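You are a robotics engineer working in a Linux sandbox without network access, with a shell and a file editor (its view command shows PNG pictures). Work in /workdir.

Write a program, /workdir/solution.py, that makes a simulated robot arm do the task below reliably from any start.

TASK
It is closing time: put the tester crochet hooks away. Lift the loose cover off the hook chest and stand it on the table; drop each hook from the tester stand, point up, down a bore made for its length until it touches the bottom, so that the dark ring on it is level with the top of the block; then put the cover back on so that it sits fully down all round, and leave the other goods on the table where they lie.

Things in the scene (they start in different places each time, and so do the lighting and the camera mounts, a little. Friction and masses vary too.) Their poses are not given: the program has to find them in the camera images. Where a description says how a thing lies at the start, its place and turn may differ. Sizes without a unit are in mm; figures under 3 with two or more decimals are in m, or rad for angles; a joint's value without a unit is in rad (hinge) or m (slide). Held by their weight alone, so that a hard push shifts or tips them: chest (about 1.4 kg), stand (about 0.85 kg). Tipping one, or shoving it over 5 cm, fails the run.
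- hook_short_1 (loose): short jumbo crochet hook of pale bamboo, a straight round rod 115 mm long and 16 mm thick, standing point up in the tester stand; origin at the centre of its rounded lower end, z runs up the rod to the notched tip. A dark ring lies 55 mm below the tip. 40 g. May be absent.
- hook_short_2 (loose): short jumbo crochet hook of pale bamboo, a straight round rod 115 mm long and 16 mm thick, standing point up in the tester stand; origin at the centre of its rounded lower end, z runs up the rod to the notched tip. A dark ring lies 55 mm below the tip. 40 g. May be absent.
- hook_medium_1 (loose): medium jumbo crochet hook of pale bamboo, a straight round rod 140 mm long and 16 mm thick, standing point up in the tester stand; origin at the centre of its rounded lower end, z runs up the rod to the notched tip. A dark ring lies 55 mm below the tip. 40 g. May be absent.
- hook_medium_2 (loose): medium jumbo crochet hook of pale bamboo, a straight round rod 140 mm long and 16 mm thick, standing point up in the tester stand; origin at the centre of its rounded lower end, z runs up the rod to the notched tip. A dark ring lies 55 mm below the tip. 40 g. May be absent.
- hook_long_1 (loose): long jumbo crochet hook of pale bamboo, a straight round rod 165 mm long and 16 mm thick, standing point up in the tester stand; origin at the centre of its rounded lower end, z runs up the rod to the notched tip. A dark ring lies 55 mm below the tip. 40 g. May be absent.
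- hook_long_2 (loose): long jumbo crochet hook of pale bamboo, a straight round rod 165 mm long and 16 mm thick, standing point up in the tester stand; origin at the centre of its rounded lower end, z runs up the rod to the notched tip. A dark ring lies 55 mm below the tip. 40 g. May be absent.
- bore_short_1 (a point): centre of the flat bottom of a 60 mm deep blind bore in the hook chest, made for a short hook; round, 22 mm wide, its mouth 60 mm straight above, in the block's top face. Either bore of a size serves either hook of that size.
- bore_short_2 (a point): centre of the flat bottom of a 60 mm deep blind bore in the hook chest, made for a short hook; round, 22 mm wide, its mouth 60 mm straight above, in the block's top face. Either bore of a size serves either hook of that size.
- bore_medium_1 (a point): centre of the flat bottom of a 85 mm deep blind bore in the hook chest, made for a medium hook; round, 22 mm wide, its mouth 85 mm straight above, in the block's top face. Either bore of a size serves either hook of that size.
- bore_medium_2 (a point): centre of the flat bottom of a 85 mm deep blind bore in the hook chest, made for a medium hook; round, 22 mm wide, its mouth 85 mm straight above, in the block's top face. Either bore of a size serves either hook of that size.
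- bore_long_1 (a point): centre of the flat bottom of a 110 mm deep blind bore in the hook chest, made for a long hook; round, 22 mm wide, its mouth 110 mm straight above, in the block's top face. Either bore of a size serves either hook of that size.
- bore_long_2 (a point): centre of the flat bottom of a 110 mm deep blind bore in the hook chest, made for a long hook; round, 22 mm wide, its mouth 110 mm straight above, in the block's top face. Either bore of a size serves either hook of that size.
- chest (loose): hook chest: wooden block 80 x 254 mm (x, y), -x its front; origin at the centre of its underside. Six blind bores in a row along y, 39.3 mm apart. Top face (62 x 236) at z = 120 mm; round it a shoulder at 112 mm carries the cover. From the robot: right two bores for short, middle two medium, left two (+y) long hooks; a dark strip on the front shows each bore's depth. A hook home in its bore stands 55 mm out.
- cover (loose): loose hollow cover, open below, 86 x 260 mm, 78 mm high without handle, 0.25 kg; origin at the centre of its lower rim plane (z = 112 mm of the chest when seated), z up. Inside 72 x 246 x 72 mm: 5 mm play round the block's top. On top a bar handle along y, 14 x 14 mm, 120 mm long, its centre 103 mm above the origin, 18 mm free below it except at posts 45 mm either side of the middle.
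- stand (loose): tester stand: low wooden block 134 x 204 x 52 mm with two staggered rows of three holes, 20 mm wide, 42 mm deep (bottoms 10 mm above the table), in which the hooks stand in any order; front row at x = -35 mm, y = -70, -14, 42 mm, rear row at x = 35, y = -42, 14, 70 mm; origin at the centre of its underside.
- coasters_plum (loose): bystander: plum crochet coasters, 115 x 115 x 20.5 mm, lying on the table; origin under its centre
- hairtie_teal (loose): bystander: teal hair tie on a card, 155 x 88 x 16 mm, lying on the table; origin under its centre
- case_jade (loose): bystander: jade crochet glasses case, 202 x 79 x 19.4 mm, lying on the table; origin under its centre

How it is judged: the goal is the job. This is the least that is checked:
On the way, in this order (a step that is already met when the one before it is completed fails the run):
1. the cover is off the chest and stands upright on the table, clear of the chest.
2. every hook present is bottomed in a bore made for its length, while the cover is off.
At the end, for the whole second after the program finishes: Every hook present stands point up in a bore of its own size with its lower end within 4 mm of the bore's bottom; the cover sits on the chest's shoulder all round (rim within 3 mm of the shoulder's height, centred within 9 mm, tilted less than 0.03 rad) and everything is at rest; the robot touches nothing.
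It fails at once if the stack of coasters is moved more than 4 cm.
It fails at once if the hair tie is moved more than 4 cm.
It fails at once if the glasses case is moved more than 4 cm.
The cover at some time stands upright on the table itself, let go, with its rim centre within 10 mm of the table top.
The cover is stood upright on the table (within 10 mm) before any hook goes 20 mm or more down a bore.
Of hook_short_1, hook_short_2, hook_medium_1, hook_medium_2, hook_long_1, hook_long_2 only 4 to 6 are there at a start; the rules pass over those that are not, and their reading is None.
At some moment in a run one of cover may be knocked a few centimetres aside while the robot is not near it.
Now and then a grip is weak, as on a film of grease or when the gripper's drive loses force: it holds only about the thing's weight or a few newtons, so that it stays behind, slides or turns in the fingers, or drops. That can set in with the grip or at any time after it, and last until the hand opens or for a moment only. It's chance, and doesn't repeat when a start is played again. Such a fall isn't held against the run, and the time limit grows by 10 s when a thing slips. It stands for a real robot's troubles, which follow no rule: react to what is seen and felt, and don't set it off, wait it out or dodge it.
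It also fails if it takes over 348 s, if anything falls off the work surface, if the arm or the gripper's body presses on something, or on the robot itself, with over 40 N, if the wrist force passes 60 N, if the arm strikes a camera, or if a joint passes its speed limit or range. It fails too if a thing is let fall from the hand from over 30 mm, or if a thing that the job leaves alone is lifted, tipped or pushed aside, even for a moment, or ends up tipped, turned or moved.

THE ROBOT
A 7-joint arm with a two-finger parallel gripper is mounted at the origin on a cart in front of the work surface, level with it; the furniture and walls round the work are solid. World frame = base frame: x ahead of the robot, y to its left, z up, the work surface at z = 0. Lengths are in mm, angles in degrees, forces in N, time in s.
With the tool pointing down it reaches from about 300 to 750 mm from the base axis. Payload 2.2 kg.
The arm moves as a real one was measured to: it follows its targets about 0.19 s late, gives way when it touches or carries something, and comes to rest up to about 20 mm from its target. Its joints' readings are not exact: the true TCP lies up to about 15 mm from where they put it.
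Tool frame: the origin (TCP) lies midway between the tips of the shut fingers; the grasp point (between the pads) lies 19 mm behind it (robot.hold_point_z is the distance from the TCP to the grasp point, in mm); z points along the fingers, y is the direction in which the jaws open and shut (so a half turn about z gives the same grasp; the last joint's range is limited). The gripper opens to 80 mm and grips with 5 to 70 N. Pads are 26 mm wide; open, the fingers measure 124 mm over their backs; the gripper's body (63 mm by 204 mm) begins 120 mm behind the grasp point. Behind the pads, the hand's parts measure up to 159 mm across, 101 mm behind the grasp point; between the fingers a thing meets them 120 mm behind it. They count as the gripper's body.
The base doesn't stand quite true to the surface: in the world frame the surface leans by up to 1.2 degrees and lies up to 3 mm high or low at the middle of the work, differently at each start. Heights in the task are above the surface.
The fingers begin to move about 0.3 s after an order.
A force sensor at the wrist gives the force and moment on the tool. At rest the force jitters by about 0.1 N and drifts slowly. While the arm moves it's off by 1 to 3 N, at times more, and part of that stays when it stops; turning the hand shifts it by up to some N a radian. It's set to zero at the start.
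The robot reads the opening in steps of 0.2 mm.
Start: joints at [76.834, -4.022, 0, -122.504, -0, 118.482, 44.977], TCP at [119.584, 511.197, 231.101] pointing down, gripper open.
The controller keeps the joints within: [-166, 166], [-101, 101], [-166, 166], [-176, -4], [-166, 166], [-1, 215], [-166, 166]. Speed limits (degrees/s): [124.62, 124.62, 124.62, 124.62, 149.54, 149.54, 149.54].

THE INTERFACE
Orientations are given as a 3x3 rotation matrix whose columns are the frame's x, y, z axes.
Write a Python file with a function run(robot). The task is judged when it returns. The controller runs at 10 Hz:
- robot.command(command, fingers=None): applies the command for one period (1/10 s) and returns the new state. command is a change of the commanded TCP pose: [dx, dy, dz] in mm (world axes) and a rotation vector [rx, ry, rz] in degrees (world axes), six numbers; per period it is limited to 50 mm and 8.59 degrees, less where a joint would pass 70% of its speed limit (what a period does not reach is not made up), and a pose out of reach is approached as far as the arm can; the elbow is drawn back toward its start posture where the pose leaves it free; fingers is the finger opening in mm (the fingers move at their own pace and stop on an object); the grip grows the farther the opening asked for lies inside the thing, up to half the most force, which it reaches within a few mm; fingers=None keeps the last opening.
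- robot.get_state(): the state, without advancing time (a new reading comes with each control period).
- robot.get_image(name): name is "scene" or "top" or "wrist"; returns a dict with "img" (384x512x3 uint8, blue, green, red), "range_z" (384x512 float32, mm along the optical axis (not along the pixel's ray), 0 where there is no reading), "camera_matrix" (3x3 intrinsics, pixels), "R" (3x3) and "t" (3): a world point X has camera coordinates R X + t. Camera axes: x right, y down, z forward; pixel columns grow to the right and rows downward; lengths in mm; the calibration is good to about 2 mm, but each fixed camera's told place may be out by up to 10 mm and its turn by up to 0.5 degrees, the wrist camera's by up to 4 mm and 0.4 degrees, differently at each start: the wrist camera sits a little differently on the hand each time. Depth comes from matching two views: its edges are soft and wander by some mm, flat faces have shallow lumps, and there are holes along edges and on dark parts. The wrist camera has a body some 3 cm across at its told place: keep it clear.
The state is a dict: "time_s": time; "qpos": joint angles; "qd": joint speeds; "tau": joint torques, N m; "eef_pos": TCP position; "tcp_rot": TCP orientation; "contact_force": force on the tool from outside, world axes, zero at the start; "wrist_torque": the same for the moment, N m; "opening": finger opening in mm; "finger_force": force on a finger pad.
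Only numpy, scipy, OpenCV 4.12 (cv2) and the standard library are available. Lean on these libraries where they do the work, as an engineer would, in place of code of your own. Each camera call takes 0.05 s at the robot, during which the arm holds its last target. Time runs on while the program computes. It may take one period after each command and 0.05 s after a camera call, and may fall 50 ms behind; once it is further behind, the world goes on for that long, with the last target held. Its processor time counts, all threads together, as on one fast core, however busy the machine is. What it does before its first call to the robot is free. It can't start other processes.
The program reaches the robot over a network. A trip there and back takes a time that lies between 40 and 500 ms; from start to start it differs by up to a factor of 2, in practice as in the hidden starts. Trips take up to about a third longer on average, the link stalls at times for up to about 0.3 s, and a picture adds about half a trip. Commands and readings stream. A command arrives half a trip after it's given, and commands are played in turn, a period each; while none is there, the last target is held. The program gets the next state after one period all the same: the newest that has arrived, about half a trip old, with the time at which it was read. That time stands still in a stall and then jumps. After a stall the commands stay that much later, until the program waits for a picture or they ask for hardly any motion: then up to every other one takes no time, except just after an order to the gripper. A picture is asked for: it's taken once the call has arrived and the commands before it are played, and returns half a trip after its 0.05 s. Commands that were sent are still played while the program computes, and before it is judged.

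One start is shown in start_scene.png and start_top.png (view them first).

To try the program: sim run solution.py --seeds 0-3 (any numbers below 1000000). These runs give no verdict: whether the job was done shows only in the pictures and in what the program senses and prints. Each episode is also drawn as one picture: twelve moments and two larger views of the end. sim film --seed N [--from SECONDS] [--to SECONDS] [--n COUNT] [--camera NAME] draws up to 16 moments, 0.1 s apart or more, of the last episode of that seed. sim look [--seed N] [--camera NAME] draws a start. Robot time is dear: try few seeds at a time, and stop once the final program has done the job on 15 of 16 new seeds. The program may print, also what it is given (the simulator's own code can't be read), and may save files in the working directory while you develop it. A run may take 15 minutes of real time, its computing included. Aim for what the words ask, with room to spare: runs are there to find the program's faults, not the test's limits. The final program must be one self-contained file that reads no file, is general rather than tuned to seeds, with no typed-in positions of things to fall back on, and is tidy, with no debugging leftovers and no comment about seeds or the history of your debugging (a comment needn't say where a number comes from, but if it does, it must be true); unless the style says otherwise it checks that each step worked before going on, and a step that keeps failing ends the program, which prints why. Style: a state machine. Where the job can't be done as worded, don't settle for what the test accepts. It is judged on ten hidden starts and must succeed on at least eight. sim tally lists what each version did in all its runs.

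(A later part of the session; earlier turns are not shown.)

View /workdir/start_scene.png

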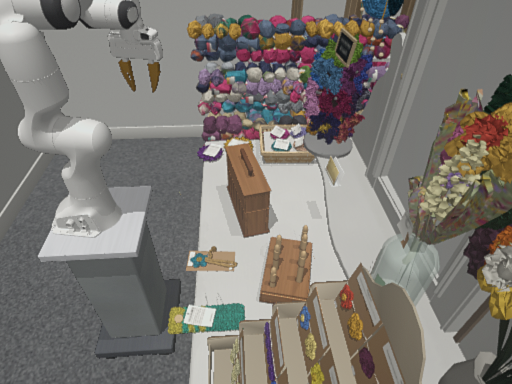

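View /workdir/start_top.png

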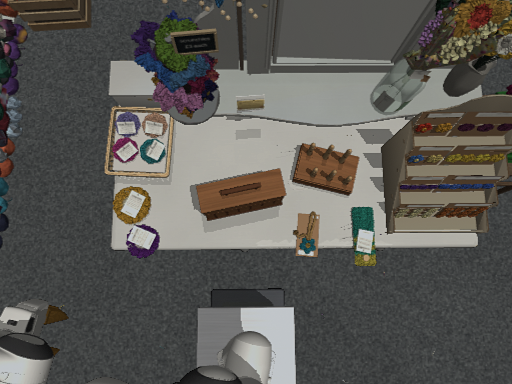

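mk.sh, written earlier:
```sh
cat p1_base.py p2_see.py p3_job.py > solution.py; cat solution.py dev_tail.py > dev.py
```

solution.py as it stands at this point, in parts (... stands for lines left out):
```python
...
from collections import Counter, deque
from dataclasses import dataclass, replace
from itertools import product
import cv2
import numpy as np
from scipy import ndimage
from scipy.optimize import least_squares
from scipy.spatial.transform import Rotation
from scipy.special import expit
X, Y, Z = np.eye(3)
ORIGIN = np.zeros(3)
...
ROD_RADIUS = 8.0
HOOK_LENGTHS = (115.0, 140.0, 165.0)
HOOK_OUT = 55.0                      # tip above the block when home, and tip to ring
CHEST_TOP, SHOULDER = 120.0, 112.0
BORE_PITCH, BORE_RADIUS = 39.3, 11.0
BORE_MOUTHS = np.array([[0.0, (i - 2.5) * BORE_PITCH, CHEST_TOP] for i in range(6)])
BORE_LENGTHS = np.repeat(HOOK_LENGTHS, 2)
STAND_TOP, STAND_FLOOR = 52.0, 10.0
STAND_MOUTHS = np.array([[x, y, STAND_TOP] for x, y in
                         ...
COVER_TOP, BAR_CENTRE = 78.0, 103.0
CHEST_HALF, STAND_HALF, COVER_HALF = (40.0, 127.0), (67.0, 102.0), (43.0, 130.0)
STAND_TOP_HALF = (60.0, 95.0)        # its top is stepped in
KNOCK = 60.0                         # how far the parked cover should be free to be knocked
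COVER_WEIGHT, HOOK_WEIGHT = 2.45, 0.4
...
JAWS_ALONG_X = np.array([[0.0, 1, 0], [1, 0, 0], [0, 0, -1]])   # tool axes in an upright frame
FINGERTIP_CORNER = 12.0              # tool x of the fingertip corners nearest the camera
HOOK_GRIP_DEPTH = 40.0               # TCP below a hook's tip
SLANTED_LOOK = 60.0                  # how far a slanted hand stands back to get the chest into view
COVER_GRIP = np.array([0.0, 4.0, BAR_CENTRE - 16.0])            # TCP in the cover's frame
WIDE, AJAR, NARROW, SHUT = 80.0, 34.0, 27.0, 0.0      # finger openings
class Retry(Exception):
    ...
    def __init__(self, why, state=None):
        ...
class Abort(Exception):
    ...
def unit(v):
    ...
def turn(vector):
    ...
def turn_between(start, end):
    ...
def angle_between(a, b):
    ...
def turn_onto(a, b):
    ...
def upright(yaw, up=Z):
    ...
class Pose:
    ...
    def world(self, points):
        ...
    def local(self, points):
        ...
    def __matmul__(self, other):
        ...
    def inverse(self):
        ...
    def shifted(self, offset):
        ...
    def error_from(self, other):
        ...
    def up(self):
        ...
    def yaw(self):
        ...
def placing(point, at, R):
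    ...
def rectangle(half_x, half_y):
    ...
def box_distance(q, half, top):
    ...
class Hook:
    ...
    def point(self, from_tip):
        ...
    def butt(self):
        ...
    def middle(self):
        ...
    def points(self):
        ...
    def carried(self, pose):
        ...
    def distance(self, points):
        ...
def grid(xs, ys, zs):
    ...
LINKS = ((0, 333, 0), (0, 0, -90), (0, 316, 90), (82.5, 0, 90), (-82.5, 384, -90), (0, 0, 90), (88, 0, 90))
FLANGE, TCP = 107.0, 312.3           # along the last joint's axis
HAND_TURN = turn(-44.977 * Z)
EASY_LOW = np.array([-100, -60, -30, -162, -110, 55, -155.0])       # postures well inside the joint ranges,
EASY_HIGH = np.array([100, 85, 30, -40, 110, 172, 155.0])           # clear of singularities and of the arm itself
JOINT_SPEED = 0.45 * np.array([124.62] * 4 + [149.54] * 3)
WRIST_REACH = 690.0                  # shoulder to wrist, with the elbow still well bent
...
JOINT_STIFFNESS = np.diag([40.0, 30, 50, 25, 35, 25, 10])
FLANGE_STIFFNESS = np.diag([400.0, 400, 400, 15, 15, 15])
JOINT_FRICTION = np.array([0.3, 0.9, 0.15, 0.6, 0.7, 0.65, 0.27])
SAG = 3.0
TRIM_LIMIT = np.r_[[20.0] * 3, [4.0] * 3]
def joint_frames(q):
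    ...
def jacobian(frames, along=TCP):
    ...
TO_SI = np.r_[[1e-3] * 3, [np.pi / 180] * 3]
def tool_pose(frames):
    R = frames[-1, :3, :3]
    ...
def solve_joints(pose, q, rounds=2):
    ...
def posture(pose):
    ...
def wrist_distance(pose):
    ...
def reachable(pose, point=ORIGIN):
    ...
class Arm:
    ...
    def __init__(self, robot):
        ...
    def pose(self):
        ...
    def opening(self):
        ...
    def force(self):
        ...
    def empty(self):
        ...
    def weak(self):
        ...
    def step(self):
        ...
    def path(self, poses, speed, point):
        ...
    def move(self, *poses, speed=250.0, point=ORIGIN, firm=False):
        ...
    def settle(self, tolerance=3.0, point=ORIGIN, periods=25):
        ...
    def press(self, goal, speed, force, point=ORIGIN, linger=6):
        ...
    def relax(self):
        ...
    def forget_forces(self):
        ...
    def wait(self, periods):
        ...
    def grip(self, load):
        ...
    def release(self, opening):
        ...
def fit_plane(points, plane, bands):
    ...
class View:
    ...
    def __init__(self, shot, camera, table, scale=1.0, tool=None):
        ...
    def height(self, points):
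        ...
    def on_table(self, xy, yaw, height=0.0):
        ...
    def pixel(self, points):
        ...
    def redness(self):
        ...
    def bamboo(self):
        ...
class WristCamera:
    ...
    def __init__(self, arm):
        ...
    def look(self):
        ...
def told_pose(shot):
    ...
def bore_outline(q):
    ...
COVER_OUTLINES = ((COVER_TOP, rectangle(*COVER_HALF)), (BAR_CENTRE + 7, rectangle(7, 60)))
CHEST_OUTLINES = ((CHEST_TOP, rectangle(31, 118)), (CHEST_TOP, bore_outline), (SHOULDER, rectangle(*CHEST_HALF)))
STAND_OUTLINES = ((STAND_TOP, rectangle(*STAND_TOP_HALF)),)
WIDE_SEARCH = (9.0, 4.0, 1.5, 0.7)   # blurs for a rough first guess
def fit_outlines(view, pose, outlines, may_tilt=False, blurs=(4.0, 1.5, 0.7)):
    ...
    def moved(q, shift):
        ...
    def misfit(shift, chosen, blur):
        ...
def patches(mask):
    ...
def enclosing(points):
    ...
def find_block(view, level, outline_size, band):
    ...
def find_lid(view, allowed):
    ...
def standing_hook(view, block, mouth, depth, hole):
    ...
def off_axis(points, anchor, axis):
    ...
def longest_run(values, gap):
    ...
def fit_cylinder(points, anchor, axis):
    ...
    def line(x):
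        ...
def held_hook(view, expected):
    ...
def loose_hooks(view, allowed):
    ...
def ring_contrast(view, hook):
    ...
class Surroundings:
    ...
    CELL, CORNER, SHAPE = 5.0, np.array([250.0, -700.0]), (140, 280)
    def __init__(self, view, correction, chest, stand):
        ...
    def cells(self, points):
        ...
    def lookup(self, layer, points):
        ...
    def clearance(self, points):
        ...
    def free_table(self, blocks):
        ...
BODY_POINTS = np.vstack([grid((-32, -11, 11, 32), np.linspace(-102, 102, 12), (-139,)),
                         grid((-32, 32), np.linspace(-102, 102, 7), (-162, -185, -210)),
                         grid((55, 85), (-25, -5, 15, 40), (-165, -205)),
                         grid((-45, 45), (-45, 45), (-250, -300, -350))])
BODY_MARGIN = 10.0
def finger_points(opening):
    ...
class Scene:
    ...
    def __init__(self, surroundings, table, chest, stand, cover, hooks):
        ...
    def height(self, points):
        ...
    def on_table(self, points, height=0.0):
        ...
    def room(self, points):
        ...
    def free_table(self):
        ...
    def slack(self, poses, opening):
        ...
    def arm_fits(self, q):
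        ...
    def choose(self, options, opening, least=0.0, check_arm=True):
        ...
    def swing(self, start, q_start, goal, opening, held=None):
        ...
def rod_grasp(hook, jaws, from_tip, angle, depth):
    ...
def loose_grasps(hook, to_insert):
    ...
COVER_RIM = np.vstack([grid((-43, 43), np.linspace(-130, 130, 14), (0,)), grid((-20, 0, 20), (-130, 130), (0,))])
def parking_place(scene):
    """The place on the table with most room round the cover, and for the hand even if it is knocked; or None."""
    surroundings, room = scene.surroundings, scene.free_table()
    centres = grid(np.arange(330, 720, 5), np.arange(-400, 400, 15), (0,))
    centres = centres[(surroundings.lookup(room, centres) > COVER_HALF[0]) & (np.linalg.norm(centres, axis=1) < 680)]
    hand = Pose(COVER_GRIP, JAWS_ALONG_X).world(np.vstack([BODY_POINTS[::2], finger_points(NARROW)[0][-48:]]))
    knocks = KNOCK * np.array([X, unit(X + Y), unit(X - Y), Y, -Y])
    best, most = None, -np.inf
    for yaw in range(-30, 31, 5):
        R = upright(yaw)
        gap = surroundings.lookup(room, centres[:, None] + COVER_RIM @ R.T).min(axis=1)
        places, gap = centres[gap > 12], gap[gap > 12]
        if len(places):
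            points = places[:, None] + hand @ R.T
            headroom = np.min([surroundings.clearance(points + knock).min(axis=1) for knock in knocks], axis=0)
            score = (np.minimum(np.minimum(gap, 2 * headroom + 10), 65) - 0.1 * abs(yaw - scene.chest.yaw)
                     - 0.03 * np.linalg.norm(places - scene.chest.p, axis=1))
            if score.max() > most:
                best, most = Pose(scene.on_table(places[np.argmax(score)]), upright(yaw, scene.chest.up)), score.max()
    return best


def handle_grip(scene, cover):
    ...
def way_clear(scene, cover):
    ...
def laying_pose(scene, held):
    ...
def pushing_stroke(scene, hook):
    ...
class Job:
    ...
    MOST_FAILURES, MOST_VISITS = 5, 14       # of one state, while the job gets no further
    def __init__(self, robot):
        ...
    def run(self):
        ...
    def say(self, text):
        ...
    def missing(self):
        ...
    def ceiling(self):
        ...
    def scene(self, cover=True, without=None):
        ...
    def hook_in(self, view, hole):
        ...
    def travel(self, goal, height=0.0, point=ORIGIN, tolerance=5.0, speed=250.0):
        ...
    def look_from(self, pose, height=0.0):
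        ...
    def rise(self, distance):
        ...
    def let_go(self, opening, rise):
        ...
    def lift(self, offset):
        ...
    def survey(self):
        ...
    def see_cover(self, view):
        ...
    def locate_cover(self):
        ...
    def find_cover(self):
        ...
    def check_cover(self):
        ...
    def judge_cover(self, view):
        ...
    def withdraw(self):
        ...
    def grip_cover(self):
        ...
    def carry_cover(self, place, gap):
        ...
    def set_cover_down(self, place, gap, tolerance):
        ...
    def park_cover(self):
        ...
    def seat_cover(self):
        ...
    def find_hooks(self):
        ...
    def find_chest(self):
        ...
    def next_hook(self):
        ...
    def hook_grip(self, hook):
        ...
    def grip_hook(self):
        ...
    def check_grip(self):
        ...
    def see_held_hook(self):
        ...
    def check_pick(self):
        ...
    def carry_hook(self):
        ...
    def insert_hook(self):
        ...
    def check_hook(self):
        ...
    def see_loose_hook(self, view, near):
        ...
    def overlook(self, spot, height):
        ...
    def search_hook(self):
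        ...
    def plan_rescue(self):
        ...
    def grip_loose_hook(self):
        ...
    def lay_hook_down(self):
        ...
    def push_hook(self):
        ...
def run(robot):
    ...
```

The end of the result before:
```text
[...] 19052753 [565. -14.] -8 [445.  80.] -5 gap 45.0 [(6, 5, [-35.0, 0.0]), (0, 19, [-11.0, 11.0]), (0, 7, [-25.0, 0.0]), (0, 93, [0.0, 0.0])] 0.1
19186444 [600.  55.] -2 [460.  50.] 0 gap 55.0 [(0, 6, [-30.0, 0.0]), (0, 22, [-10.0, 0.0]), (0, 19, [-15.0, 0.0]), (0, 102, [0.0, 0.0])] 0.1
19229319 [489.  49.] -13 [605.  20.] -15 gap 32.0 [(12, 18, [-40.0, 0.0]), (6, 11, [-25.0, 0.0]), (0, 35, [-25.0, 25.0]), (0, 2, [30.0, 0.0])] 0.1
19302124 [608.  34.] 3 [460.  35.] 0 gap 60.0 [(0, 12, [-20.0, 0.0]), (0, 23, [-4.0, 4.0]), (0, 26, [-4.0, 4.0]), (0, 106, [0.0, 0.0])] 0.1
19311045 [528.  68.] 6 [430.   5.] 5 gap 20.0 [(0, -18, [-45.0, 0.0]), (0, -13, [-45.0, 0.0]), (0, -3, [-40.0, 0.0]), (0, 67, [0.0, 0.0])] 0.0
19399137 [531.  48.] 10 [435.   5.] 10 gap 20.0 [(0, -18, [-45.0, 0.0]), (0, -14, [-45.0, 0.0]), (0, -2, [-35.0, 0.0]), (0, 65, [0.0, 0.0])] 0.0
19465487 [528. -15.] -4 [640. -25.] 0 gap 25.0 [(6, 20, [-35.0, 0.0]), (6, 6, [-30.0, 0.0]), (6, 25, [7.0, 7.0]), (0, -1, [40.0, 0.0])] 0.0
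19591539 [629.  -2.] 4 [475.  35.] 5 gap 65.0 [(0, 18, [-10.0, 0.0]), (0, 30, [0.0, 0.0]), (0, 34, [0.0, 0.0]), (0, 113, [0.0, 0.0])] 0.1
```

```bash
cd /workdir; rm -f d/run_17* d/run_18* d/probe*; sed -i 's/2 \* headroom + 10/headroom + 8/' p25_plan.py; sh mk.sh
cat > e_ledge.py <<'E'

_pp = parking_place
def parking_place(scene):
    return Pose(scene.on_table(np.array([695., -28, 0])), upright(0, scene.chest.up))
_nh = Job.next_hook
def next_hook(self):
    self.closing = True; self.home = [Hook(self.chest.world(BORE_MOUTHS[5] + 55 * Z), Z, 165.)]; return self.find_cover
Job.next_hook = next_hook
_j = Job.judge_cover
def judge_cover(self, view):
    if not self.closing and not self.home and not hasattr(self, 'k'):
        self.k = 1; self.say(f'parked {self.cover.p}')
    return _j(self, view)
Job.judge_cover = judge_cover
_hg = handle_grip
def handle_grip(s, c):
    g = _hg(s, c); print('lean', angle_between(g.up, -Z)); return g
_pc = Job.park_cover
def park_cover(self):
    arm = self.arm
    p = parking_place(self.scene(cover=False)); held = self.carry_cover(p.shifted(-45 * X), 25)
    g = p.shifted(15 * X) @ held.inverse()
    arm.press(g.shifted(20 * Z), 30, 4); arm.move(arm.reference.shifted(-3 * X)); arm.press(arm.reference.shifted(-36 * Z), 18, 4.5); self.cover = arm.pose @ held
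    arm.release(24); arm.move(arm.reference.shifted(45 * Z - 0 * X), speed=60); arm.release(AJAR)
    return self.check_cover
Job.park_cover = park_cover
E
cat > e_cov.py <<'E'

import random
_st = Arm.step; _D = {'at': None, 'seen': set()}; _cc = Job.carry_cover
def carry_cover(self, place, gap):
    if self.closing not in _D['seen']:
        _D['seen'].add(self.closing); _D['at'] = random.randint(10, 18) if self.closing else random.randint(3, 10)
    return _cc(self, place, gap)
def _step(self):
    f = self.fingers
    if _D['at'] is not None:
        _D['at'] -= 1
        if _D['at'] <= 0:
            if _D['at'] == 0: print('DROP', self.state['time_s'], self.pose.p)
            self.fingers = 18.
        if _D['at'] <= -2: _D['at'] = None
    _st(self); self.fingers = f
Job.carry_cover = carry_cover; Arm.step = _step
_j = Job.judge_cover
def judge_cover(self, view):
    self.say(f'cover {self.chest.local(self.cover.p)} tilt {angle_between(self.cover.up, view.up):.0f}'); return _j(self, view)
Job.judge_cover = judge_cover
_nh = Job.next_hook
def next_hook(self):
    if len(self.home) >= 1: self.closing = True; return self.find_cover
    return _nh(self)
Job.next_hook = next_hook
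E
cat solution.py e_ledge.py dev_tail.py > x1.py; cat solution.py e_cov.py dev_tail.py > x2.py
sed -i 's/^DROPS = 2/DROPS = 1/' exp_tail.py; cat solution.py exp_tail.py dev_tail.py > exp.py
sim run x1.py --seeds 36 | cut -c1-170; sim run x2.py --seeds 40-43 | cut -c1-170
```

```text
seed 36: ran (47.68 s, 0.95 s of it while the program computed)
  peaks (forces smoothed over 0.04 s; joint_speed as a share of its limit): {'wrist_N': 8.78, 'joint_speed': 0.42}
  printed:
    lean 1.534755129218876e-16
    [ 19.6 s] parked [697.21 -25.57   3.35]
    lean 6.000000000000003
    [ 44.7 s] done: 1 hooks put away; the cover's rim is within 0.0 mm of the shoulder's height, 0.8 mm off centre
    d/run_19914826.pkl
    grips 2 weak (t, delay, N) [(33, 0.2, 2.0)]
seed 36 drawn, picture: /workdir/pics/film_31_36.png
1 run
seed 40: ran (22.69 s, 1.09 s of it while the program computed)
  peaks (forces smoothed over 0.04 s; joint_speed as a share of its limit): {'wrist_N': 2.42, 'joint_speed': 0.31}
  printed:
    DROP 10.2917 [627.42  22.6  229.11]
    [ 13.2 s] park_cover: cover slipped
    [ 15.7 s] find_cover: cover not seen standing
    [ 17.1 s] find_cover: cover not seen standing
    [ 18.6 s] find_cover: cover not seen standing
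    [ 19.7 s] find_cover: cover not seen standing
    [ 21.0 s] find_cover: cover not seen standing
    [ 21.0 s] stopped: find_cover keeps failing (cover not seen standing)
    d/run_19978165.pkl
    grips 1 weak (t, delay, N) [(9, 1.4, 4.1)]
seed 41: ran (67.77 s, 1.94 s of it while the program computed)
  peaks (forces smoothed over 0.04 s; joint_speed as a share of its limit): {'wrist_N': 6.04, 'joint_speed': 0.46}
  printed:
    DROP 11.2083 [574.5   33.67 238.32]
    [ 14.3 s] park_cover: cover slipped
    [ 15.4 s] cover [-130.98   38.56    4.69] tilt 0
    [ 38.0 s] 165 mm hook is in bore 6, 54.6 mm out
    [ 39.9 s] cover [-128.87   33.47    2.  ] tilt 0
    DROP 47.1833 [470.12  67.95 290.22]
    [ 50.1 s] seat_cover: cover slipped
    [ 51.3 s] cover [ -4.68   0.85 113.94] tilt 25
    [ 64.7 s] cover [  1.5   -0.79 110.92] tilt 0
    [ 64.7 s] done: 1 hooks put away; the cover's rim is within 0.2 mm of the shoulder's height, 1.7 mm off centre
    d/run_20033037.pkl
    grips 4 weak (t, delay, N) [(10, 2.1, 0.0), (45, 3.0, 0.0)]
seed 42: ran (33.69 s, 1.28 s of it while the program computed)
  peaks (forces smoothed over 0.04 s; joint_speed as a share of its limit): {'wrist_N': 3.76, 'joint_speed': 0.32}
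  printed:
    [ 12.4 s] grip_cover: cover slipped
    [ 14.0 s] cover [  1.05  -0.23 111.17] tilt 0
    DROP 19.0667 [532.56  11.1  234.68]
    [ 21.9 s] park_cover: cover slipped
    [ 23.6 s] cover [ 8.88 -2.88 46.74] tilt 4
    [ 26.0 s] grip_cover: cover has moved
    [ 27.7 s] find_cover: cover not seen standing
    [ 28.7 s] find_cover: cover not seen standing
    [ 29.8 s] find_cover: cover not seen standing
    [ 31.1 s] find_cover: cover not seen standing
    [ 32.1 s] find_cover: cover not seen standing
    [ 32.1 s] stopped: find_cover keeps failing (cover not seen standing)
    d/run_19988843.pkl
    grips 2 weak (t, delay, N) [(9, 0.6, 12.6), (18, 1.6, 6.1)]
seed 43: ran (21.92 s, 1.19 s of it while the program computed)
  peaks (forces smoothed over 0.04 s; joint_speed as a share of its limit): {'wrist_N': 3.32, 'joint_speed': 0.43}
  printed:
    DROP 11.3833 [583.41  49.66 230.11]
    [ 14.6 s] park_cover: cover slipped
    [ 15.7 s] find_cover: cover not seen standing
    [ 16.8 s] find_cover: cover not seen standing
    [ 18.0 s] find_cover: cover not seen standing
    [ 19.1 s] find_cover: cover not seen standing
    [ 20.2 s] find_cover: cover not seen standing
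    [ 20.2 s] stopped: find_cover keeps failing (cover not seen standing)
    d/run_19971980.pkl
    grips 1 weak (t, delay, N) [(10, 1.8, 0.0)]
seed 40 drawn, picture: /workdir/pics/film_35_40.png
seed 41 drawn, picture: /workdir/pics/film_35_41.png
seed 42 drawn, picture: /workdir/pics/film_35_42.png
seed 43 drawn, picture: /workdir/pics/film_35_43.png
4 run
```

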